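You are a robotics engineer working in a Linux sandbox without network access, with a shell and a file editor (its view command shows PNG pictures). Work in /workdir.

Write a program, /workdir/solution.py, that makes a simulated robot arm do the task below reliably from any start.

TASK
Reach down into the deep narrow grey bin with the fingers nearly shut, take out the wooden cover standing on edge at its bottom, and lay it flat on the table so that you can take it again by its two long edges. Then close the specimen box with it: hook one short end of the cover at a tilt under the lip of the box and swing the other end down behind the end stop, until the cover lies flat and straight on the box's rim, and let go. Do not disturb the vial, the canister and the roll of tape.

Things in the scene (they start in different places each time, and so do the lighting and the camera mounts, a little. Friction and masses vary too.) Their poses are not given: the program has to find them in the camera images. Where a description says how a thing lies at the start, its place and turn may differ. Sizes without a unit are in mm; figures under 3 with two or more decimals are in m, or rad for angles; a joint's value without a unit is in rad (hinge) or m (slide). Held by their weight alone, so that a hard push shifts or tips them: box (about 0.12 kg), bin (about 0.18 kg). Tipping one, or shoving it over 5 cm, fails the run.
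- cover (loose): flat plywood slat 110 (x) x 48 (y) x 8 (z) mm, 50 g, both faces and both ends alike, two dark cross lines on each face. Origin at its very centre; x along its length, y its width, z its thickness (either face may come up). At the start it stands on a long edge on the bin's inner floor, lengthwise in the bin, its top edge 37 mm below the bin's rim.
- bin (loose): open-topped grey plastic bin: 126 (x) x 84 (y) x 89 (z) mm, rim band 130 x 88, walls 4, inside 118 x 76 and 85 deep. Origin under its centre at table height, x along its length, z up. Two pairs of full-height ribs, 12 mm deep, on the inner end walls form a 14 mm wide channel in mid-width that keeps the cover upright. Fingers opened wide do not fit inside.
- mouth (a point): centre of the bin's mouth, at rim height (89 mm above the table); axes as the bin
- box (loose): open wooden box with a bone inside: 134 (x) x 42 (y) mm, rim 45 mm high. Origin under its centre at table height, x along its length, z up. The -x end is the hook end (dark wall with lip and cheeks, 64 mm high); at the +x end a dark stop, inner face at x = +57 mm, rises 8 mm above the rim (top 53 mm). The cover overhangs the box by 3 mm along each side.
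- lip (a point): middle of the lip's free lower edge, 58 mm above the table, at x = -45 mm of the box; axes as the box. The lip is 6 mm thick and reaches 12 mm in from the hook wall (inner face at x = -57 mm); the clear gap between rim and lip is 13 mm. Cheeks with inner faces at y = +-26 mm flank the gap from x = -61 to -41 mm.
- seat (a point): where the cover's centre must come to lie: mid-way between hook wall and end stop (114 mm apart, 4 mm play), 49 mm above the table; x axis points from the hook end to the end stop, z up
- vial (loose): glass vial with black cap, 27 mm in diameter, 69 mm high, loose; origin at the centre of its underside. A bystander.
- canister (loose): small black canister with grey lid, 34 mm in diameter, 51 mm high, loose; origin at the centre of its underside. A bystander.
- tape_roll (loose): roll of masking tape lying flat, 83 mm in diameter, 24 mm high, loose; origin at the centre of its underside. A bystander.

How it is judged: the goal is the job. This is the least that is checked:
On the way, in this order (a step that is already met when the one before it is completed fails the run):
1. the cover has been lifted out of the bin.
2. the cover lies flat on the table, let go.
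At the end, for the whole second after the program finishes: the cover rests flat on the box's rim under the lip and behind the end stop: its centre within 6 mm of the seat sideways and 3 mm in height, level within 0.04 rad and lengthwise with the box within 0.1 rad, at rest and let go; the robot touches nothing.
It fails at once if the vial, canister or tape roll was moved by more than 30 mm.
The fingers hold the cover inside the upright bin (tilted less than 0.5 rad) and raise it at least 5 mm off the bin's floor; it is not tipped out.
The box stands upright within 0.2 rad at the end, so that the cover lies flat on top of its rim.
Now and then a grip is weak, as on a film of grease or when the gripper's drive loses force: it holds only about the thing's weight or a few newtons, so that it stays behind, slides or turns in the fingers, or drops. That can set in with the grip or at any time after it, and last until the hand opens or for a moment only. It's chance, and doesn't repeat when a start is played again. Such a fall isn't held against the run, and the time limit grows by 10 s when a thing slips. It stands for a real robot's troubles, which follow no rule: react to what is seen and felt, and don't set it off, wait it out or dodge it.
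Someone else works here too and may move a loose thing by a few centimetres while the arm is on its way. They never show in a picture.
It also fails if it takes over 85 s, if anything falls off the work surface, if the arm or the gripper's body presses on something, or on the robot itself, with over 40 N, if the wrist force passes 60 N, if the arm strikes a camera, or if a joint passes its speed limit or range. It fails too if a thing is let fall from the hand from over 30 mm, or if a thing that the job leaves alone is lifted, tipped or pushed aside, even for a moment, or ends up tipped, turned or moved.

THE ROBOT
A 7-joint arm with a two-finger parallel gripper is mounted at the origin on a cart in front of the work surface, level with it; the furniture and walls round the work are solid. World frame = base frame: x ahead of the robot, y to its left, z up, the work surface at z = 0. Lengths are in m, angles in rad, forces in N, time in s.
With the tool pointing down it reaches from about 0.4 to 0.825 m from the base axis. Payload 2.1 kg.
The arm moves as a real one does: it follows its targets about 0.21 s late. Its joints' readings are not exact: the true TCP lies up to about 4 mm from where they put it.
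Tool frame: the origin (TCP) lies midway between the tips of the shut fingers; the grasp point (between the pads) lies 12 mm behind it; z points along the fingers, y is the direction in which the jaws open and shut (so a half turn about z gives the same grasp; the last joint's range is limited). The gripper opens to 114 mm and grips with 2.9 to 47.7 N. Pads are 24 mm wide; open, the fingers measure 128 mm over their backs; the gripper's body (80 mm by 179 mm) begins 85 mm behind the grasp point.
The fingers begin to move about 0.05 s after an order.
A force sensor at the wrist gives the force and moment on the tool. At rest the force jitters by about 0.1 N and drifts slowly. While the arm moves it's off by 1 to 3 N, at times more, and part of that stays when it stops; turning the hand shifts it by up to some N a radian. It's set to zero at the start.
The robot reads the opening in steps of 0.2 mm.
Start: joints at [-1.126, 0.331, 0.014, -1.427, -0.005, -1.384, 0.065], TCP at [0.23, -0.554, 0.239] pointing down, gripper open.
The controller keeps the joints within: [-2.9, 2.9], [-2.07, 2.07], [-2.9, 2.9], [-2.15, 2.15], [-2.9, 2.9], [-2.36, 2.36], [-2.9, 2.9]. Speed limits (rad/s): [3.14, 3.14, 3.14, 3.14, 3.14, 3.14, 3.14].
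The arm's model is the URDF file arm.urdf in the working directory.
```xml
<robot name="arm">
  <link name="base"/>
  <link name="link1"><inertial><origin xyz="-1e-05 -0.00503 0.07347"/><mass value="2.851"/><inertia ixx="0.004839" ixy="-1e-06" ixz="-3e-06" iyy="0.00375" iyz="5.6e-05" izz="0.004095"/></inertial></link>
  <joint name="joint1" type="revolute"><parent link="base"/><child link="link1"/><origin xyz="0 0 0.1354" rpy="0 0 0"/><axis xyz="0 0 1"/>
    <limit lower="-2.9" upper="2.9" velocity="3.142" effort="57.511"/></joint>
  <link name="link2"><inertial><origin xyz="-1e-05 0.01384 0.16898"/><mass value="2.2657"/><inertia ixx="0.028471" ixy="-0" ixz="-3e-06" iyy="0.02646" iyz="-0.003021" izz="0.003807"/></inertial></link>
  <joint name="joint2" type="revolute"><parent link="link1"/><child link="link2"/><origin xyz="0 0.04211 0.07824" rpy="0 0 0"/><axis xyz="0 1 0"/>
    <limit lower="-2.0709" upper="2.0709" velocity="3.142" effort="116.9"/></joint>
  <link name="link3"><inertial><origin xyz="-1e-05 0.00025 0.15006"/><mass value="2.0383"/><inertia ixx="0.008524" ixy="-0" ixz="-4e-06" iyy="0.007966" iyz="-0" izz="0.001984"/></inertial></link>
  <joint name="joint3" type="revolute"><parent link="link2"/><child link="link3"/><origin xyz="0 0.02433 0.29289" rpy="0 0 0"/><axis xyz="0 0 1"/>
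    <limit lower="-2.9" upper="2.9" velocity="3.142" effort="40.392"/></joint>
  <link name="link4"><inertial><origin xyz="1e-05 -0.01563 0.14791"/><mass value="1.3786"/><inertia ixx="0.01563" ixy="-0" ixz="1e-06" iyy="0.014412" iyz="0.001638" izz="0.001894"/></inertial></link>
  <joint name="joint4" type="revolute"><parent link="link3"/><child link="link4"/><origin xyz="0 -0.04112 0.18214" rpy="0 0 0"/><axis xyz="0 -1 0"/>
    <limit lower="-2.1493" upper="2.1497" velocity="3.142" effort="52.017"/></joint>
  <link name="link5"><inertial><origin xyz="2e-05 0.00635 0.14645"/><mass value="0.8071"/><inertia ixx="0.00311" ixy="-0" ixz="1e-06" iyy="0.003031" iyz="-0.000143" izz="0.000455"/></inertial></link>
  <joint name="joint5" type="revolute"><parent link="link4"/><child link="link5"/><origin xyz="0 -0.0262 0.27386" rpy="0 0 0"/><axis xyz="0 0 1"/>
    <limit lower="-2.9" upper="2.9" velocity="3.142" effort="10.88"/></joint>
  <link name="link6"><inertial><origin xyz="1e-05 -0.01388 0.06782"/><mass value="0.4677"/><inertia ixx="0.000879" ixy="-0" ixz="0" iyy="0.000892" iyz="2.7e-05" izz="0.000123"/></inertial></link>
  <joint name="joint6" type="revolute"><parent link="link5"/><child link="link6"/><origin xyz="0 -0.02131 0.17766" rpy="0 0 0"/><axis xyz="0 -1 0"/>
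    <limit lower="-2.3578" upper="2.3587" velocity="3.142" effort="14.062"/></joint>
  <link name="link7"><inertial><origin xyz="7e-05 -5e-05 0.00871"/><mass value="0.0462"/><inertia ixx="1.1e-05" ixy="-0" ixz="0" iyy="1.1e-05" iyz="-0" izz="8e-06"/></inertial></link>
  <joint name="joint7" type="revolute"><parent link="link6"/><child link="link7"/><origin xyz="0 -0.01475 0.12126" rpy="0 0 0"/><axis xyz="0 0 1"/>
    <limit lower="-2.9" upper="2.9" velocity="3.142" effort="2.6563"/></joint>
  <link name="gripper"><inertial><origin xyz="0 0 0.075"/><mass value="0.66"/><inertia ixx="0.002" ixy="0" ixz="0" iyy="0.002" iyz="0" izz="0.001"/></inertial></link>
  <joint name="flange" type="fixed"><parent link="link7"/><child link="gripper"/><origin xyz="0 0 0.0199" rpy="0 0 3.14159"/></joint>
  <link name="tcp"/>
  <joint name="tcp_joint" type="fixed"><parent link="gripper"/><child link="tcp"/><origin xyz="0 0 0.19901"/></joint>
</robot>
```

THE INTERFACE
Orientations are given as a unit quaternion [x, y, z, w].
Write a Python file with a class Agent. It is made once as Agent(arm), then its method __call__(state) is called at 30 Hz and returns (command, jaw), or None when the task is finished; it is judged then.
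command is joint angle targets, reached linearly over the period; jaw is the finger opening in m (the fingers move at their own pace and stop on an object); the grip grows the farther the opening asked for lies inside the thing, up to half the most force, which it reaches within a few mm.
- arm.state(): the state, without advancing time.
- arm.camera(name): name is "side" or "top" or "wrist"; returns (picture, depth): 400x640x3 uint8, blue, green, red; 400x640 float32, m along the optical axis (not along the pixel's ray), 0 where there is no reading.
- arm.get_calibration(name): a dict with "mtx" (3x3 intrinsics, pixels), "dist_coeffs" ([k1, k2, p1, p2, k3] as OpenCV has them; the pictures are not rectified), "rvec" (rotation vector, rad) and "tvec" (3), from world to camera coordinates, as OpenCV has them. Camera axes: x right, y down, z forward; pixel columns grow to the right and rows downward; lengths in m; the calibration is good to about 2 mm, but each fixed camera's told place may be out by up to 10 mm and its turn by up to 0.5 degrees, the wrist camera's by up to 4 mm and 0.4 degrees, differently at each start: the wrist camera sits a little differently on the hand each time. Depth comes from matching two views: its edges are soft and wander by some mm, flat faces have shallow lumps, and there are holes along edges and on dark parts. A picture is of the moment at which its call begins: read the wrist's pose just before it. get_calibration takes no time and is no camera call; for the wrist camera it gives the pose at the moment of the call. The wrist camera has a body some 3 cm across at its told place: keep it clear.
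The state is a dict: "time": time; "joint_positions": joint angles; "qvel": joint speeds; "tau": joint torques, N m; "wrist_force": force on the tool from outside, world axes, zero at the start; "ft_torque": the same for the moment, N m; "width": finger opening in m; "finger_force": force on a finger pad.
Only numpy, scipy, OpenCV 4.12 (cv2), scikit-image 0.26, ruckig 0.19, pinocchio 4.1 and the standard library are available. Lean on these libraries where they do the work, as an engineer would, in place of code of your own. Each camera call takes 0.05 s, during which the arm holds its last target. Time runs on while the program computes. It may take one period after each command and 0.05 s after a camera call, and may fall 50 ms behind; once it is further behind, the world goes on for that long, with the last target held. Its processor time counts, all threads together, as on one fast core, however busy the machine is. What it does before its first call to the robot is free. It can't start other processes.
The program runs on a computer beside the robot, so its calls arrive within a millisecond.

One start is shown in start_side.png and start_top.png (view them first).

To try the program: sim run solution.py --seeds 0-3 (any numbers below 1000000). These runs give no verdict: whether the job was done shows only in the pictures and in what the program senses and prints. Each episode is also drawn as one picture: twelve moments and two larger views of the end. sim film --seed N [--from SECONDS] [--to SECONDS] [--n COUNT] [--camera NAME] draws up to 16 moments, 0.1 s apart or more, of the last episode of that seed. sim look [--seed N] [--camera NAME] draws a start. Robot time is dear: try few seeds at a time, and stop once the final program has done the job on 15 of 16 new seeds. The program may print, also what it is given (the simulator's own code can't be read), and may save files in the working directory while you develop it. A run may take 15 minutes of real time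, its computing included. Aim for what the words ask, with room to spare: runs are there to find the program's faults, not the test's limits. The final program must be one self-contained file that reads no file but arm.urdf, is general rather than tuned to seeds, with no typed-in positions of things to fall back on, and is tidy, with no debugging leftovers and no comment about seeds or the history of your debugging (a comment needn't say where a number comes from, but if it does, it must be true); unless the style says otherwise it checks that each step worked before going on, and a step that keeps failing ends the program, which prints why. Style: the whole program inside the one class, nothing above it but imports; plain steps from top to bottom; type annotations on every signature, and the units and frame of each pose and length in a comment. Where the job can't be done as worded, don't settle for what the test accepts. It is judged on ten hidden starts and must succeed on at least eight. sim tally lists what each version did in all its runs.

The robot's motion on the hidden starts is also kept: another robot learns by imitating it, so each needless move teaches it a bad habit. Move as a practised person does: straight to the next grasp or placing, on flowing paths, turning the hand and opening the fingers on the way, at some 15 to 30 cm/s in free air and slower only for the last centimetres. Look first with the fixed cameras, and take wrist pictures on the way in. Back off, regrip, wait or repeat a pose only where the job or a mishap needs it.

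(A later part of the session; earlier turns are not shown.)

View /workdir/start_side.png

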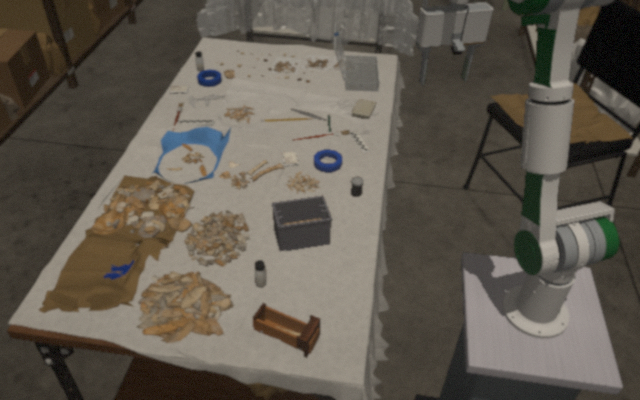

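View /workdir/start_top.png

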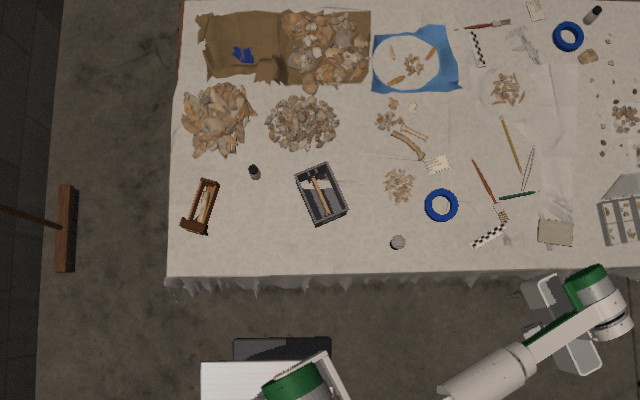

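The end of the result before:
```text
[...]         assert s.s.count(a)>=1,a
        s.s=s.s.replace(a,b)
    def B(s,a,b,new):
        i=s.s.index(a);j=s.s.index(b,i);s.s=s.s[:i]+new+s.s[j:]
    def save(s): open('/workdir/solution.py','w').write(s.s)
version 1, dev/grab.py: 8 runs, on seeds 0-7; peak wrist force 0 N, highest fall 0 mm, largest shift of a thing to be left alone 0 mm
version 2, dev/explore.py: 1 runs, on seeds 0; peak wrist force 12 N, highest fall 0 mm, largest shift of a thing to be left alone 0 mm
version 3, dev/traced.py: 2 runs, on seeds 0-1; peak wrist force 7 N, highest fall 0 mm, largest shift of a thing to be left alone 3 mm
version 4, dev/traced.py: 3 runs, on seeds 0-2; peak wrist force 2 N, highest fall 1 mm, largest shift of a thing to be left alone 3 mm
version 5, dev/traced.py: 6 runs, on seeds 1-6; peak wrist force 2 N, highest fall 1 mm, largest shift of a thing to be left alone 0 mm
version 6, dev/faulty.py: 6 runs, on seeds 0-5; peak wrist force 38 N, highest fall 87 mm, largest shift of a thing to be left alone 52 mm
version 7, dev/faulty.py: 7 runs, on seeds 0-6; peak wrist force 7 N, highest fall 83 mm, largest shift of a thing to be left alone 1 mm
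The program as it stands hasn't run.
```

```bash
cd /workdir && sed -n 520,800p solution.py
```

```bash
cd /workdir && sed -n 800,1080p solution.py; cat dev/show.py dev/margins.py dev/path.py dev/inject.py
```

```text
    def clearance(self, room: np.ndarray, places: np.ndarray, yaw: float, side: int) -> np.ndarray:
        """The room (m) left round the cover and the hand, leaning and upright, at sites (m, world x and y)."""
        hand = np.array(self.BODY_PROBES + self.FINGER_PROBES) / 1000
        leaning = self.drawn_back(np.eye(4), side)
        probes = np.vstack([np.array(self.SITE_PROBES) / 1000, self.move(leaning, hand), self.move(self.DOWN, hand)])
        probes = self.move(self.pose(yaw=yaw), probes[probes[:, 2] < self.BIN_RIM + self.TIER])
        tiers = np.clip(probes[:, 2] // self.TIER - 1, 0, 3).astype(int)
        cells = self.cells(places[:, None] + probes[:, :2])
        return room[tiers, cells[..., 0], cells[..., 1]].min(1)

    # ---------------------------------------------------------------- tracking with the wrist camera

    def calibrate(self, view: SimpleNamespace) -> None:
        """Corrects the wrist camera's pose on the hand by where the fingers show."""
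        told = np.linalg.inv(self.told_mount)  # the tool's pose in the camera frame
        pivot = self.told_mount
        fingers = [self.move(told, part) for part in self.fingers(view.width)]
        alone = SimpleNamespace(**{**vars(view), "camera": np.eye(4), "blockers": []})
        shift, quality = self.fit(alone, fingers, np.eye(4), [0.0025] * 3 + [0.003] * 3, self.darker)
        if quality > 0.6 and view.still:
            self.mount_weight += quality ** 4
            self.mount = self.blend(self.mount, pivot @ np.linalg.inv(shift), quality ** 4 / self.mount_weight)

    def follow(self, view: SimpleNamespace, pose: np.ndarray, blocks: list, walls: list, spots: Sequence = ()
               ) -> tuple[np.ndarray, bool | None]:
        """Fits a thing that stands on the table at or near a former pose.

        Returns its pose and whether it was found: None, with the former pose, if too little of it is in view to tell.
        """
        parts = self.solid(blocks)

        def showing(candidate: np.ndarray) -> int:
            return len(self.silhouette(view, np.linalg.inv(view.camera) @ candidate, parts)[0])

        expected = showing(pose)
        if expected < self.FEWEST_POINTS:
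            return pose, None
        found, quality = self.fit(view, parts, pose, [0.001, 0.001, 0.0007, 0.001, 0.001, 0.008], self.darker, spots)
        if quality < 0.8:
            guesses = [self.pose(*pose[:2, 3], self.table, self.yaw(pose)),
                       self.search(view, walls, self.yaw(pose) + np.arange(-0.5, 0.51, 0.1), around=pose)]
            for guess in (guess for guess in guesses if guess is not None):
                other, rating = self.fit(view, parts, guess, [0.003, 0.003, 0.0015, 0.001, 0.001, 0.025], self.darker, spots)
                if rating > quality + 0.03 and showing(other) > 2 * self.FEWEST_POINTS:
                    found, quality = other, rating
        if quality > 0.7:
            return self.pose(*found[:3, 3], self.yaw(found)), True
        return pose, False if expected > 2 * self.FEWEST_POINTS else None

    def follow_bin(self, view: SimpleNamespace) -> None:
        self.bin, found = self.follow(view, self.bin, self.BIN_BLOCKS, self.BIN_WALLS)
        self.bin_found = self.bin_found if found is None else found

    def track_bin(self, view: SimpleNamespace) -> None:
        """Updates the poses of the bin and of the cover in it."""
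        inside = np.linalg.inv(self.bin) @ self.cover
        self.follow_bin(view)
        found, quality = self.fit_cover(view, self.bin @ inside, (0.003, 0.0003, 0.001, 0.005, 0.003, 0.003))
        self.cover = found if quality > 0.6 else self.bin @ inside

    def track_box(self, view: SimpleNamespace) -> None:
        """Updates the box's pose from what the cover leaves to be seen of it."""
        cover = self.cover if self.held is None else view.hand @ self.held
        hidden = [] if cover[2, 3] < self.BOX_RIM else self.outlines(view, cover, self.solid(self.COVER_BLOCKS))
        self.box, found = self.follow(self.hiding(view, hidden), self.box, self.BOX_BLOCKS, self.BOX_WALLS, self.BOX_SPOTS)
        self.box_found = self.box_found if found is None else found

    def track_box_and_cover(self, view: SimpleNamespace) -> None:
        self.track_held(view)
        self.track_box(view)

    def track_cover(self, view: SimpleNamespace) -> None:
        """Updates the pose of the cover that is out of the hand."""
        found, quality = self.fit_cover(view, self.cover)
        if quality > 0.6:
            self.cover = found
        elif not self.find_cover(view):
            raise RuntimeError("the cover is not where it was")
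        if self.lies_on_table():
            flat = self.pose(*self.cover[:3, 3], self.yaw(self.cover))
            self.cover = flat if self.cover[2, 2] > 0 else flat @ self.DOWN

    def track_held(self, view: SimpleNamespace) -> None:
        """Updates the cover's pose in the hand, where it can slide between the pads and turn about the jaws' axis."""
        pinched = self.is_pinched()
        sigma = [0.003, 0.004, 0.0005, 0.005, 0.005, 0.06] if pinched else [0.003, 0.0005, 0.002, 0.005, 0.06, 0.005]
        found, quality = self.fit_cover(view, view.hand @ self.held, sigma)
        if quality < 0.6:
            guesses = [view.hand @ self.held @ self.pose(yaw=turn * pinched, pitch=turn * (not pinched))
                       for turn in (-0.6, -0.4, -0.2, 0.2, 0.4, 0.6)]
            found, quality = max([(found, quality)] + [self.fit_cover(view, guess, sigma) for guess in guesses],
                                 key=lambda result: result[1])
        if quality > 0.5:
            self.held = np.linalg.inv(view.hand) @ found

    def fit_cover(self, view: SimpleNamespace, guess: np.ndarray,
                  sigma: Sequence[float] = (0.004, 0.004, 0.002, 0.03, 0.03, 0.04)) -> tuple[np.ndarray, float]:
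        """Fits the cover from a guess, leaving out what the cloth or the lip would hide of it there."""
        if self.is_under_lip(guess):
            view = self.hiding(view, self.outlines(view, self.box, self.solid(self.BOX_BLOCKS[2:3])))
        corners = self.solid(self.COVER_BLOCKS)[0]
        if abs(guess[2, 2]) > 0.99 and guess[2, 3] < self.table + 0.01:
            corners[corners[:, 2] * guess[2, 2] < 0, 2] = 0  # the cloth hides the lower half
        return self.fit(view, [corners], guess, sigma, self.woodier, self.COVER_SPOTS)

    def find_cover(self, view: SimpleNamespace) -> bool:
        """Looks for the cover in a whole picture: in the bin's channel, and in every flat patch of its colour."""
        guesses = [self.cover_in_bin()]
        wood = (self.woodiness(view.colours) > 0.5) & (view.points[..., 2] > -0.01) & view.usable
        wood = cv2.morphologyEx(np.uint8(wood), cv2.MORPH_CLOSE, np.ones((5, 5), np.uint8))
        count, labels, boxes, _ = cv2.connectedComponentsWithStats(wood)
        for label in 1 + np.argsort(-boxes[1:, cv2.CC_STAT_AREA])[:5]:
            patch = np.uint8(labels == label)
            core = view.points[(cv2.erode(patch, np.ones((3, 3), np.uint8)) > 0) & view.usable]
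            if len(core) < 100:
                continue
            for _ in range(3):
                centre = core.mean(0)
                axes = np.linalg.eigh(np.cov(core.T))[1][:, ::-1]
                off_plane = abs((core - centre) @ axes[:, 2])
                core = core[off_plane <= np.percentile(off_plane, 85)]
            normal = axes[:, 2] * np.sign(axes[:, 2] @ (view.camera[:3, 3] - centre))
            plane = np.eye(4)
            plane[:3] = np.c_[axes[:, 0], np.cross(normal, axes[:, 0]), normal, centre]
            flat = self.move(np.linalg.inv(plane), view.points[(patch > 0) & view.usable])
            middle, size, angle = cv2.minAreaRect(np.float32(flat[abs(flat[:, 2]) < 0.003, :2]))
            if 0.05 < max(size) < 0.14 and min(size) < 0.07:
                yaw = np.radians(angle) + np.pi / 2 * (size[0] < size[1])
                guess = plane @ self.pose(*middle, -self.THICKNESS / 2, yaw)
                # m; part of the cover may be hidden, at either end or side
                spare = np.maximum([self.LENGTH - max(size), self.WIDTH - min(size)], 0) / 2
                shifts = [(0,) if length < 0.005 else (-length, length) for length in spare]
                guesses += [guess @ self.pose(x, y) for x, y in itertools.product(*shifts)]
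        found, quality = max((self.fit_cover(view, guess) for guess in guesses), key=lambda result: result[1])
        if quality > 0.5:
            self.cover = found
        return quality > 0.5

    # ---------------------------------------------------------------- pictures

    def look(self, name: str) -> SimpleNamespace:
        """Takes a picture, levels it by the table in it, and enters it in the height map."""
        state = self.arm.state()
        calibration = self.arm.get_calibration(name)
        image, depth = self.arm.camera(name)
        self.looked = state["time"]
        lens = np.array(calibration["mtx"])
        if name not in self.rectifiers:
            maps = cv2.initUndistortRectifyMap(lens, calibration["dist_coeffs"], None, lens, depth.shape[::-1], cv2.CV_32FC1)
            rows, columns = np.mgrid[:depth.shape[0]:2, :depth.shape[1]:2]
            self.rectifiers[name] = maps, np.float32(np.dstack([columns, rows, np.ones_like(rows)]) @ np.linalg.inv(lens).T)
        maps, rays = self.rectifiers[name]
        image = cv2.GaussianBlur(np.float32(cv2.remap(image, *maps, cv2.INTER_LINEAR)), (3, 3), 0.6)
        depth = cv2.remap(depth, *maps, cv2.INTER_NEAREST)
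        hand = self.forward(state["joint_positions"])
        camera = hand @ self.mount if name == "wrist" else self.camera_pose(calibration)
        points = self.move(np.float32(camera), rays * depth[::2, ::2, None])  # m, at every second pixel
        usable = depth[::2, ::2] > 0

        # The plane of the smooth cloth, whose folds and clutter all lie above it.
        few, colours = points[::4, ::4][usable[::4, ::4]], image[::8, ::8][usable[::4, ::4]]
        origin = hand[:2, 3] if name == "wrist" else camera[:2, 3]
        near = (np.linalg.norm(few[:, :2] - origin, axis=1) < (0.25 if name == "wrist" else 0.6)) & (abs(few[:, 2]) < 0.03)
        plane, cloth = np.array([0, 0, self.table + self.CLOTH]), np.percentile(colours, 80, axis=0)
        if near.sum() > 300:
            few, colours = few[near], colours[near]
            terms = np.c_[few[:, :2] - origin, np.ones(len(few))]
            flat = bright = colours.sum(1) > 0.8 * np.percentile(colours.sum(1), 80)
            for _ in range(8):
                plane = np.linalg.solve(terms[flat].T @ terms[flat] + np.diag([0.1, 0.1, 0]), terms[flat].T @ few[flat, 2])
                misfit = few[:, 2] - terms @ plane
                spread = np.median(-misfit[flat & (misfit < 0)])
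                flat = bright & (misfit > -4 * spread) & (misfit < 2 * spread)
            cloth = np.median(colours[flat], axis=0)
            if name == "wrist":
                self.table = plane[2] - self.CLOTH
        pivot = self.pose(*camera[:3, 3]) if name == "top" else self.pose(*origin)
        level = pivot @ self.pose(z=self.CLOTH - plane[2], pitch=plane[0], roll=-plane[1]) @ np.linalg.inv(pivot)

        view = SimpleNamespace(image=image / np.float32(cloth), depth=depth, lens=lens, camera=camera, hand=hand,
                               points=points, levelled=self.move(np.float32(level), points), width=state["width"],
                               still=abs(state["width"] - self.jaw) < 0.002)
        view.colours = view.image[::2, ::2]
        view.blockers = self.outlines(view, view.hand, self.fingers(view.width))

        robot = np.uint8(usable & (view.points[..., 2] > self.BIN_RIM + 0.025) & (name != "wrist"))
        carried = [] if self.held is None else self.outlines(view, view.hand @ self.held, self.solid(self.COVER_BLOCKS))
        for outline in view.blockers + carried:
            cv2.fillConvexPoly(robot, np.int32(outline / 2), 1)
        view.usable = usable & (cv2.dilate(robot, np.ones((11, 11), np.uint8)) == 0)
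        self.map_heights(view)
        return view

    def map_heights(self, view: SimpleNamespace) -> None:
        """Gives the view its own height map, and enters what it shows in the lasting one."""
        points, colours = view.levelled[view.usable], view.colours[view.usable]
        keep = (points[:, 2] > -0.015) & (points[:, 2] < self.BIN_RIM + 0.015)
        points, colours = points[keep], colours[keep]
        cells = np.ravel_multi_index(tuple(self.cells(points[:, :2]).T), self.MAP_SHAPE)
        blue, red = colours[:, 0], colours[:, 2]
        bare = (points[:, 2] < 0.022) & (abs(blue - 1) < 0.25) & (abs(blue - red) < 0.1)
        tops = np.full(self.heights.size, -1, np.float32)
        np.maximum.at(tops, cells, np.where(bare, 0, np.maximum(points[:, 2], 0.001)))
        tops = tops.reshape(self.MAP_SHAPE)
        seen = cv2.morphologyEx(np.uint8(tops >= 0), cv2.MORPH_CLOSE, np.ones((3, 3), np.uint8)) > 0
        tops = np.where(tops >= 0, tops, cv2.dilate(tops, np.ones((3, 3), np.uint8)))
        tops = np.where(cv2.medianBlur(tops, 3) == 0, 0, tops)
        view.heights = np.where(seen, tops, np.nan).astype(np.float32)
        self.heights[seen] = tops[seen]

    def search(self, view: SimpleNamespace, walls: list, yaws: np.ndarray, around: np.ndarray | None = None
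               ) -> np.ndarray | None:
        """The pose at which a thing's walls best match a view's height map, anywhere or around a pose."""
        half = 22  # cells from a template's middle to its border
        corner = np.zeros(2, int) if around is None else np.maximum(self.cells(around[:2, 3]) - half - 20, 0)
        size = self.MAP_SHAPE if around is None else (2 * half + 41,) * 2
        heights = view.heights[corner[0]:corner[0] + size[0], corner[1]:corner[1] + size[1]]
        seen, heights = np.float32(np.isfinite(heights)), np.nan_to_num(heights)
        fine = np.zeros((8 * half + 4,) * 2, np.float32)  # m, in cells of 1 mm
        for x0, x1, y0, y1, _, top in sorted(walls, key=lambda wall: wall[5]):
            fine[x0 + 90:x1 + 90, y0 + 90:y1 + 90] = top / 1000
        upright = cv2.resize(cv2.dilate(fine, np.ones((4, 4), np.uint8)), (2 * half + 1,) * 2, interpolation=cv2.INTER_AREA)
        ground = cv2.morphologyEx(np.float32(upright > 0), cv2.MORPH_CLOSE, np.ones((21, 21), np.uint8), borderValue=0)
        ground = cv2.dilate(ground, np.ones((5, 5), np.uint8))
        best = (0.45, None)
        for yaw in yaws:
            turn = cv2.getRotationMatrix2D((half, half), np.degrees(yaw), 1)
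            shape, mask = (cv2.warpAffine(plan, turn, plan.shape) for plan in (upright, ground))
            both, model, scene = (cv2.matchTemplate(a, b, cv2.TM_CCORR)
                                  for a, b in ((heights, shape), (seen, shape ** 2), (heights ** 2, mask)))
            unseen = (shape ** 2).sum() - model
            match = 2 * both / (model + scene + (1.0 if around is None else 0.3) * unseen)
            if match.max() > best[0]:
                cell = corner + half + np.unravel_index(match.argmax(), match.shape)
                best = (match.max(), self.pose(*(cell * self.CELL + self.MAP_CORNER), self.table, yaw))
        return best[1]

    def fit(self, view: SimpleNamespace, parts: list[np.ndarray], guess: np.ndarray, sigma: Sequence[float],
            contrast: Callable[[np.ndarray, np.ndarray], np.ndarray], spots: Sequence = ()) -> tuple[np.ndarray, float]:
        """Fits a solid's silhouette to a picture; returns its pose and the share of the silhouette that was found.

        `sigma` is how far the guess may be out, along (m) and about (rad) the solid's own axes.
        `contrast` rates, from 0 to 1, how well two colours suit the inside and the outside of its border.
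        """
        sigma = np.array(sigma)
        twist = np.zeros(6)
        for reach in (20, 6):  # pixels searched to either side of the silhouette
            pose = np.linalg.inv(view.camera) @ guess @ pin.exp6(twist).homogeneous  # camera frame
            points, pixels, normals = self.silhouette(view, pose, parts)
            if len(points) < self.FEWEST_POINTS:
                return guess, 0.0
            seen = self.move(pose, points)
            pull = np.c_[normals, -(normals * seen[:, :2]).sum(1) / seen[:, 2]] * view.lens[0, 0] / seen[:, 2:] @ pose[:3, :3]
            motion = np.c_[pull, np.cross(points, pull)]  # pixels outward per unit of twist

            along = np.arange(-reach - 2.5, reach + 3)
            colours = cv2.remap(view.image, np.float32(pixels[:, None] + along[:, None] * normals[:, None]), None,
                                cv2.INTER_LINEAR, borderMode=cv2.BORDER_REPLICATE)
            inner, outer = colours[:, :-5], colours[:, 5:]
            rise = ((colours[:, 3:-2] - colours[:, 2:-3]) * (outer - inner)).sum(2) / (((outer - inner) ** 2).sum(2) + 0.002)
            edges = contrast(inner, outer) * np.clip(rise, 0, 1)  # adds up to about 1 across a true border
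            offsets = np.arange(-reach, reach + 1)

            step = np.zeros(6)
            if reach > 6:
                every = 1 + len(points) // 100
                soft = cv2.GaussianBlur(edges[::every], (9, 1), 1.5)
                soft[:, [0, -1]] = 0
                for spread in (1.0, 0.3):
                    steps = step + spread * self.trials * sigma
                    at = np.clip(np.rint(steps @ motion[::every].T), -reach, reach).astype(int) + reach
                    votes = soft[np.arange(len(soft)), at].mean(1)
                    step = steps[np.argmax(votes - 0.001 * ((steps / sigma) ** 2).sum(1))]
            slopes, gaps = self.depth_gaps(view, pose, spots)
            for _ in range(4):
                expected = motion @ step
                peak = offsets[np.argmax(edges * np.exp(-((offsets - expected[:, None]) / 3) ** 2), axis=1)]
                local = edges * (abs(offsets - peak[:, None]) <= 1)
                strength = local.sum(1)
                found = local @ offsets / (strength + 1e-9)
                weight = np.minimum(strength, 1) / (1 + (found - expected) ** 2) ** 2 * 60 / max(len(points), 150)
```

```text
                weight = np.minimum(strength, 1) / (1 + (found - expected) ** 2) ** 2 * 60 / max(len(points), 150)
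                depth_weight = 1 / (1 + ((gaps - slopes @ step) / 0.003) ** 2) ** 2 / 0.0015 ** 2
                rows, weights = np.vstack([motion, slopes]), np.r_[weight, depth_weight]
                step = np.linalg.solve(rows.T * weights @ rows + np.diag(sigma ** -2.0),
                                       rows.T * weights @ np.r_[found, gaps] - twist / sigma ** 2)
            twist = twist + step
        matched = (strength > 0.2) & (abs(found - motion @ step) < 1.5)
        behind = view.depth[tuple(np.int32(pixels + 5 * normals)[:, ::-1].T)]
        quality = matched.sum() / np.maximum(matched, np.where((behind > seen[:, 2] + 0.4) | (behind == 0), 0.3, 1)).sum()
        if len(gaps):
            quality *= np.mean(abs(gaps - slopes @ step) < 0.004)
        return guess @ pin.exp6(twist).homogeneous, float(quality)

    def silhouette(self, view: SimpleNamespace, pose: np.ndarray, parts: list[np.ndarray]
                   ) -> tuple[np.ndarray, np.ndarray, np.ndarray]:
        """Unhidden points (m, own frame) on the silhouette of a solid at a pose in the camera frame,
        with their pixels and outward normals."""
        corners = [self.move(pose, part) for part in parts]
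        if min(part[:, 2].min() for part in corners) < 0.03:
            return np.zeros((0, 3)), np.zeros((0, 2)), np.zeros((0, 2))
        hulls = [cv2.convexHull(np.float32(self.project(view, part)), returnPoints=False)[:, 0] for part in corners]
        starts = np.vstack([part[hull] for part, hull in zip(parts, hulls)])
        ends = np.vstack([part[np.roll(hull, -1)] for part, hull in zip(parts, hulls)])
        sides = self.project(view, self.move(pose, ends)) - self.project(view, self.move(pose, starts))
        lengths = np.linalg.norm(sides, axis=1)
        counts = np.minimum(lengths // 3, 100).astype(int)
        side = np.repeat(np.arange(len(counts)), counts)
        share = (np.concatenate([np.arange(count) for count in counts]) + 1) / (counts[side] + 1)
        points = starts[side] + share[:, None] * (ends - starts)[side]
        normals = sides[side, ::-1] * [1, -1] / lengths[side, None]
        seen = self.move(pose, points)
        pixels = self.project(view, seen)

        keep = ((pixels > 5) & (pixels < np.array(view.depth.shape[::-1]) - 6)).all(1)
        for part, hull in zip(corners, hulls):
            outline = self.project(view, part)[hull]
            keep &= ~self.within(outline, pixels + 0.3 * normals, 0) & ~self.within(outline, pixels + 3 * normals, 0)
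        for outline in view.blockers:
            keep &= ~self.within(outline, pixels, 4)
        columns, rows = np.int32(pixels[keep] - 2 * normals[keep]).T
        depth = view.depth[rows, columns]
        keep[keep] = (depth == 0) | (depth > seen[keep, 2] - 0.025)
        return points[keep], pixels[keep], normals[keep]

    def depth_gaps(self, view: SimpleNamespace, pose: np.ndarray, spots: Sequence) -> tuple[np.ndarray, np.ndarray]:
        """For the visible spots on a solid at a pose in the camera frame: how they move outward per unit
        of twist, and how far (m) outside them the depth picture puts the surface."""
        spots = np.reshape(spots, (-1, 6))
        points, normals = spots[:, :3] / 1000, spots[:, 3:]
        rays = points - np.linalg.inv(pose)[:3, 3]
        seen = self.move(pose, points)
        pixels = self.project(view, seen)
        keep = ((pixels > 0) & (pixels < np.array(view.depth.shape[::-1]) - 1)).all(1)
        keep &= -(rays * normals).sum(1) > 0.4 * np.linalg.norm(rays, axis=1)
        for outline in view.blockers:
            keep &= ~self.within(outline, pixels, 10)
        depth = np.zeros(len(points))
        depth[keep] = view.depth[tuple(np.rint(pixels[keep, ::-1]).astype(int).T)]
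        keep &= depth > seen[:, 2] - 0.025
        gaps = (rays * normals).sum(1) * (depth / seen[:, 2] - 1)
        return np.c_[normals, np.cross(points, normals)][keep], gaps[keep]

    @staticmethod
    def darker(inner: np.ndarray, outer: np.ndarray) -> np.ndarray:
        """Contrast of a dark thing, best against the cloth; colours are relative to the cloth's."""
        inside, outside = inner[..., 0] + inner[..., 1], outer[..., 0] + outer[..., 1]
        return np.clip((1 - inside / (outside + 0.01)) / 0.2, 0, 1) * np.clip(outside / 1.7, 0.3, 1)

    def woodier(self, inner: np.ndarray, outer: np.ndarray) -> np.ndarray:
        """Contrast of the cover."""
        return np.clip(self.woodiness(inner) - self.woodiness(outer), 0, 1)

    @staticmethod
    def woodiness(colours: np.ndarray) -> np.ndarray:
        """1 for plywood, which is warmer than the cloth and yellower than the box, else 0."""
        blue, green, red = colours[..., 0], colours[..., 1], colours[..., 2]
        warmth = (red - blue) / (red + 0.02)
        yellowness = (green - blue) / np.maximum(red - blue, 0.01)
        return np.clip((warmth - 0.08) / 0.08, 0, 1) * np.clip((yellowness - 0.45) / 0.1, 0, 1)

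    def fingers(self, width: float) -> list[np.ndarray]:
        """The corners (m, tool frame) of both fingers and both pads at an opening."""
        wedge = np.array([(x, y, z) for x in (-11.7, 11.7) for y, z in ((2.9, -0.5), (6.8, -0.5), (2.9, -99), (10.9, -99))])
        one = [wedge / 1000] + self.solid([(-9.6, 9.6, -0.3, 4, -60.5, -4.1)])
        return [(part + [0, width / 2, 0]) * [1, side, 1] for side in (1, -1) for part in one]

    def outlines(self, view: SimpleNamespace, pose: np.ndarray, parts: list[np.ndarray]) -> list[np.ndarray]:
        """The convex polygons (pixels) that the parts of a solid at a pose cover in a view."""
        pose = np.linalg.inv(view.camera) @ pose
        return [cv2.convexHull(np.float32(self.project(view, self.move(pose, part))))[:, 0] for part in parts]

    @staticmethod
    def hiding(view: SimpleNamespace, outlines: list[np.ndarray]) -> SimpleNamespace:
        """A view in which more polygons (pixels) count as hidden."""
        return SimpleNamespace(**{**vars(view), "blockers": view.blockers + outlines})

    @staticmethod
    def within(outline: np.ndarray, pixels: np.ndarray, margin: float) -> np.ndarray:
        """Which pixels lie inside a convex polygon grown by a margin (pixels)."""
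        sides = np.roll(outline, -1, axis=0) - outline
        normals = sides[:, ::-1] * [1, -1] / np.linalg.norm(sides, axis=1, keepdims=True)
        return (pixels @ normals.T - (outline * normals).sum(1) < margin).all(1)

    @staticmethod
    def project(view: SimpleNamespace, points: np.ndarray) -> np.ndarray:
        """The pixels of points (m, camera frame)."""
        return points[:, :2] / points[:, 2:] * view.lens[0, 0] + view.lens[:2, 2]

    def cells(self, places: np.ndarray) -> np.ndarray:
        """The height map's cells at places (m, world x and y)."""
        return np.clip(np.rint((places - self.MAP_CORNER) / self.CELL).astype(int), 0, np.array(self.MAP_SHAPE) - 1)

    # ---------------------------------------------------------------- motion

    def aim(self, pose: np.ndarray, speed: float, turn_rate: float = 1.2) -> None:
        """Adds a straight, smooth stroke from the TCP's present goal to a pose. Strokes that overlap blend."""
        goal = self.coordinates(pose)
        shift = goal - self.goal
        size = max(np.linalg.norm(shift[:3]), 1e-6), max(np.linalg.norm(shift[3:]), 1e-6)  # m, rad
        limits = ruckig.InputParameter(1)
        limits.target_position = [1.0]
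        limits.max_velocity = [min(speed / size[0], turn_rate / size[1], 10)]
        limits.max_acceleration = [min(0.9 / size[0], 4 / size[1], 200)]
        limits.max_jerk = [min(6 / size[0], 25 / size[1], 4000)]
        profile = ruckig.Trajectory(1)
        self.planner.calculate(limits, profile)
        self.strokes.append(SimpleNamespace(shift=shift, profile=profile, time=0.0))
        self.goal = goal

    def remaining(self) -> np.ndarray:
        """What is left of the strokes under way, in coordinates."""
        return sum((stroke.shift * (1 - stroke.profile.at_time(stroke.time)[0][0]) for stroke in self.strokes), np.zeros(6))

    def left(self) -> float:
        """The way (m) still to be commanded; a turn counts as the way of a point 6 cm off its axis."""
        return float(np.linalg.norm(self.remaining() * [1, 1, 1, 0.06, 0.06, 0.06]))

    def halt(self) -> None:
        """Stops the hand where it is."""
        self.strokes = []
        self.goal = self.coordinates(self.forward(self.state["joint_positions"]))

    def approach(self, target: Callable[[], np.ndarray], watch: Callable[[SimpleNamespace], None], speed: float,
                 near: float, every: float = 0.4, turn_rate: float = 1.2) -> Iterator[None]:
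        """Heads for a pose, correcting it by a wrist picture every so many seconds, until it is near (m)."""
        self.aim(target(), speed, turn_rate)
        while True:
            yield from self.travel(near, every)
            if self.state["time"] > self.looked + 0.2:
                watch(self.look("wrist"))
                self.aim(target(), speed, turn_rate)
            if self.left() < near + 0.003:
                return

    def close_in(self, target: Callable[[], np.ndarray], watch: Callable[[SimpleNamespace], None], speed: float,
                 near: float, turn_rate: float = 1.2) -> Iterator[None]:
        """An approach at close quarters, where a pose that jumps aside is not followed."""
        first = target()

        def checked() -> np.ndarray:
            change = target() - first
            if np.linalg.norm(change[:2, 3]) > 0.008 or abs(change[:3, :3]).max() > 0.25:
                raise RuntimeError("things have shifted at close quarters")
            return target()

        yield from self.approach(checked, watch, speed, near, 0.3, turn_rate)

    def travel(self, near: float, seconds: float = 20.0) -> Iterator[None]:
        """Lets the strokes run until no more than `near` (m) is left of them, or for some seconds."""
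        for _ in range(round(seconds / self.PERIOD)):
            yield from self.tick()
            if self.left() <= near:
                return

    def settle(self, near: float, until_touch: bool = False) -> Iterator[None]:
        """Waits until the TCP is near (m) its goal or, if so asked, until the hand bears on something."""
        unloaded = self.state["wrist_force"][2]
        overdue = 0.0
        while overdue < 0.6 and (self.strokes or self.distance(self.target()) > near):
            yield from self.tick()
            overdue += self.PERIOD * (not self.strokes)
            if until_touch and self.state["wrist_force"][2] - unloaded > 4.0:
                self.halt()
                return

    def pause(self, seconds: float) -> Iterator[None]:
        for _ in range(round(seconds / self.PERIOD)):
            yield from self.tick()

    def wait_for_fingers(self) -> Iterator[None]:
        """Waits until the fingers have stopped."""
        yield from self.pause(0.1)
        width = np.inf
        while abs(self.state["width"] - width) > 0.0005:
            width = self.state["width"]
            yield from self.tick()

    def tick(self) -> Iterator[None]:
        """Lets one period pass, then checks the grip and the wrist force."""
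        yield
        if self.held is not None and self.state["width"] < self.grip_width - 0.003:
            self.cover, self.held = self.cover_pose(), None
            raise RuntimeError("the cover slipped out of the fingers")
        force = self.state["wrist_force"] - self.force_bias
        self.force_bias += 0.01 * force
        if np.linalg.norm(force) > self.FORCE_LIMIT and (self.target() - self.hand())[:3, 3] @ force < 0:
            self.halt()
            raise RuntimeError("the hand ran into something")

    # ---------------------------------------------------------------- geometry

    def hand(self) -> np.ndarray:
        """The tool's present pose."""
        return self.forward(self.state["joint_positions"])

    def target(self) -> np.ndarray:
        """The tool's pose at the end of the strokes under way."""
        return self.pose(*self.goal) @ self.DOWN

    def distance(self, pose: np.ndarray) -> float:
        """From the TCP to a pose, in m."""
        return float(np.linalg.norm((pose - self.hand())[:3, 3]))

    def forward(self, joints: np.ndarray) -> np.ndarray:
        """The tool's pose in the base frame at joint angles."""
        pin.framesForwardKinematics(self.model, self.data, np.asarray(joints))
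        return self.data.oMf[self.tcp].homogeneous

    def inverse(self, coordinates: np.ndarray, joints: np.ndarray) -> np.ndarray:
        """Joint angles near the given ones that put the tool at coordinates, with the elbow drawn upright."""
        tool = pin.SE3(self.pose(*coordinates) @ self.DOWN)
        start = joints
        joints = joints - 0.05 * joints[2] * np.eye(7)[2]
        mobility = np.diag([1, 1, 0.1, 1, 1, 1, 1])
        for _ in range(3):
            error = pin.log6(pin.SE3(self.forward(joints)).actInv(tool)).vector
            jacobian = pin.computeFrameJacobian(self.model, self.data, joints, self.tcp, pin.LOCAL)
            joints = joints + mobility @ jacobian.T @ np.linalg.solve(jacobian @ mobility @ jacobian.T + 1e-5 * np.eye(6), error)
            joints = np.clip(joints, self.model.lowerPositionLimit + 0.03, self.model.upperPositionLimit - 0.03)
        return start + (joints - start) / max(1, abs(joints - start).max() / (2.4 * self.PERIOD))

    def coordinates(self, tool: np.ndarray) -> np.ndarray:
        """A tool's pose as x, y, z (m) and yaw, pitch, roll (rad), the angles zero with the fingers down."""
        return np.r_[tool[:3, 3], pin.rpy.matrixToRpy((tool @ self.DOWN)[:3, :3])[::-1]]

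    @staticmethod
    def pose(x: float = 0, y: float = 0, z: float = 0, yaw: float = 0, pitch: float = 0, roll: float = 0) -> np.ndarray:
        """A shift (m) with a turn (rad) about z, then about the new y, then about the new x."""
        return pin.SE3(pin.rpy.rpyToMatrix(float(roll), float(pitch), float(yaw)), np.array([x, y, z], float)).homogeneous

    @staticmethod
    def yaw(pose: np.ndarray) -> float:
        """The heading (rad) of a pose's x axis."""
        return float(np.arctan2(pose[1, 0], pose[0, 0]))

    @staticmethod
    def camera_pose(calibration: dict) -> np.ndarray:
        """A camera's told pose in the base frame."""
        turn = Rotation.from_rotvec(np.ravel(calibration["rvec"])).as_matrix()
        return pin.SE3(turn, np.ravel(calibration["tvec"])).inverse().homogeneous

    @staticmethod
    def blend(first: np.ndarray, second: np.ndarray, share: float) -> np.ndarray:
        """The pose a share of the way from one pose to another."""
        return pin.SE3.Interpolate(pin.SE3(first), pin.SE3(second), share).homogeneous

    @staticmethod
    def move(pose: np.ndarray, points: np.ndarray) -> np.ndarray:
        """Takes points (m) from a pose's own frame to the frame it is given in."""
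        return (points.reshape(-1, 3) @ pose[:3, :3].T + pose[:3, 3]).reshape(points.shape)

    @staticmethod
    def solid(blocks: list) -> list[np.ndarray]:
        """The corners (m) of blocks (mm)."""
        return [np.array(list(itertools.product(block[:2], block[2:4], block[4:]))) / 1000 for block in blocks]
from common import *
import sys
tag=sys.argv[1];log,pics,ev=load(tag)
t0,t1=(float(sys.argv[2]),float(sys.argv[3])) if len(sys.argv)>3 else (0,99)
def xyy(T): return None if T is None else np.r_[T[:3,3]*1000,np.arctan2(T[1,0],T[0,0])*1000].round(1)
ims=[]
for i,p in enumerate(pics):
    t=p['s']['time']
    if not t0<=t<=t1: continue
    a=p['after'];h=a['held'];c=a['cover']
    print(i,f"{t:.2f}",p['n'][0],p['phase'][:9],'tcp',(fk(p['s']['joint_positions'])[:3,3]*1000).round(),'tab',round(p['table']*1000,1),[(len(f[0]),round(f[2],2)) for f in p['fits']][:9],'bin',xyy(a['bin']) if t<6 else '','box',xyy(a['box']),*(('held',(h[:3,3]*1000).round(1),round(h[2,0],3)) if h is not None else ('cov',xyy(c),c[2,:2].round(3) if c is not None else '')))
    K=p['c']['mtx'];im=cv2.undistort(p['im'],K,p['c']['dist_coeffs']);im=(255*(im/255)**.75).astype(np.uint8)
    for parts,T,q in p['fits']:
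        if q<.4: continue
        for P in parts:
            Q=P@T[:3,:3].T+T[:3,3];u=Q[:,:2]/Q[:,2:]*K[0,0]+K[:2,2];cv2.polylines(im,[cv2.convexHull(np.int32(u*16))],True,(0,255,0) if q>.6 else (0,0,255),1,cv2.LINE_AA,4)
    cv2.putText(im,f"{i} {t:.2f} {p['phase']}",(5,20),0,.7,(0,0,255),2);ims.append(im)
if len(ims)>12: ims=[cv2.resize(i,None,fx=.6,fy=.6,interpolation=cv2.INTER_AREA) for i in ims]
cv2.imwrite('pics/a.png',tile(ims,5 if len(ims)>12 else 3))
from common import *
import sys
# path of the cover's hook end in the box frame, by the final estimates
for tag in sys.argv[1:]:
    log,pics,ev=load(tag);t0=[t for t,n in ev if n=='hook_and_swing'][-1];t1=[t for t,n in ev if n=='let_go'][-1]
    before=[p['after'] for p in pics if p['s']['time']<t0+.05][-1];held=before['held'];box=before['box'];after=pics[-1]['after']['box']
    side=[];low=[];top=[];back=[];stop=[]
    for s,q,j in log:
        if t0<=s['time']<=t1:
            C=np.linalg.inv(box)@fk(s['joint_positions'])@held;R=C[:3,:3]*1;R[:,0]*=np.sign(R[0,0]);R[:,2]*=np.sign(R[2,2]);c=C[:3,3]*1000
            e=c-55*R[:,0]-4*R[:,2];f=c+55*R[:,0]-4*R[:,2];tl=R[2,0]
            if e[0]<-40: side.append(abs(e[1]))
            if tl>.06: low.append(e[2]-45)
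            if e[0]<-44: top.append(58-(e[2]+8/R[2,2]+(-45-e[0])*tl))
            back.append(e[0]-8*tl+57)
            if f[2]<53: stop.append(57-f[0])
    d=np.linalg.inv(box)@after
    print(tag,'gaps mm: cheek %.1f rim %.1f lip %.1f wall %.1f stop %.1f'%(2-max(side),min(low),min(top),min(back),min(stop)),'box after-before',(d[:3,3]*1000).round(1),round(d[1,0],3))
from common import *
import sys
log,pics,ev=load(sys.argv[1]);t0,t1=float(sys.argv[2]),float(sys.argv[3]);st=int(sys.argv[4]) if len(sys.argv)>4 else 1
D=np.diag([1,-1,-1.])
for s,q,j in log[::st]:
    if t0<=s['time']<=t1:
        A=fk(s['joint_positions']);C=fk(q)
        print(f"{s['time']:.2f}",'cmd',(C[:3,3]*1000).round(1),'act',(A[:3,3]*1000).round(1),'rpy',(pin.rpy.matrixToRpy(A[:3,:3]@D)*1000).round(),'F',s['wrist_force'].round(1),round(s['width']*1000,1),round(s['finger_force'],1))

Traced = Agent
class Agent(Traced):
    def __call__(s,st):
        r=super().__call__(st)
        if r is not None and s.tag in PLAN:
            name,delay,length=PLAN[s.tag];t=[t for t,n in s.ev if n==name]
            if t and 0<=st['time']-t[0]-delay<length:
                if not hasattr(s,'w0'): s.w0=st['width'];print('forced drop at',round(st['time'],2),(s.hand()[:3,3]*1000).round())
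                return r[0],s.w0+.004
        return r
```

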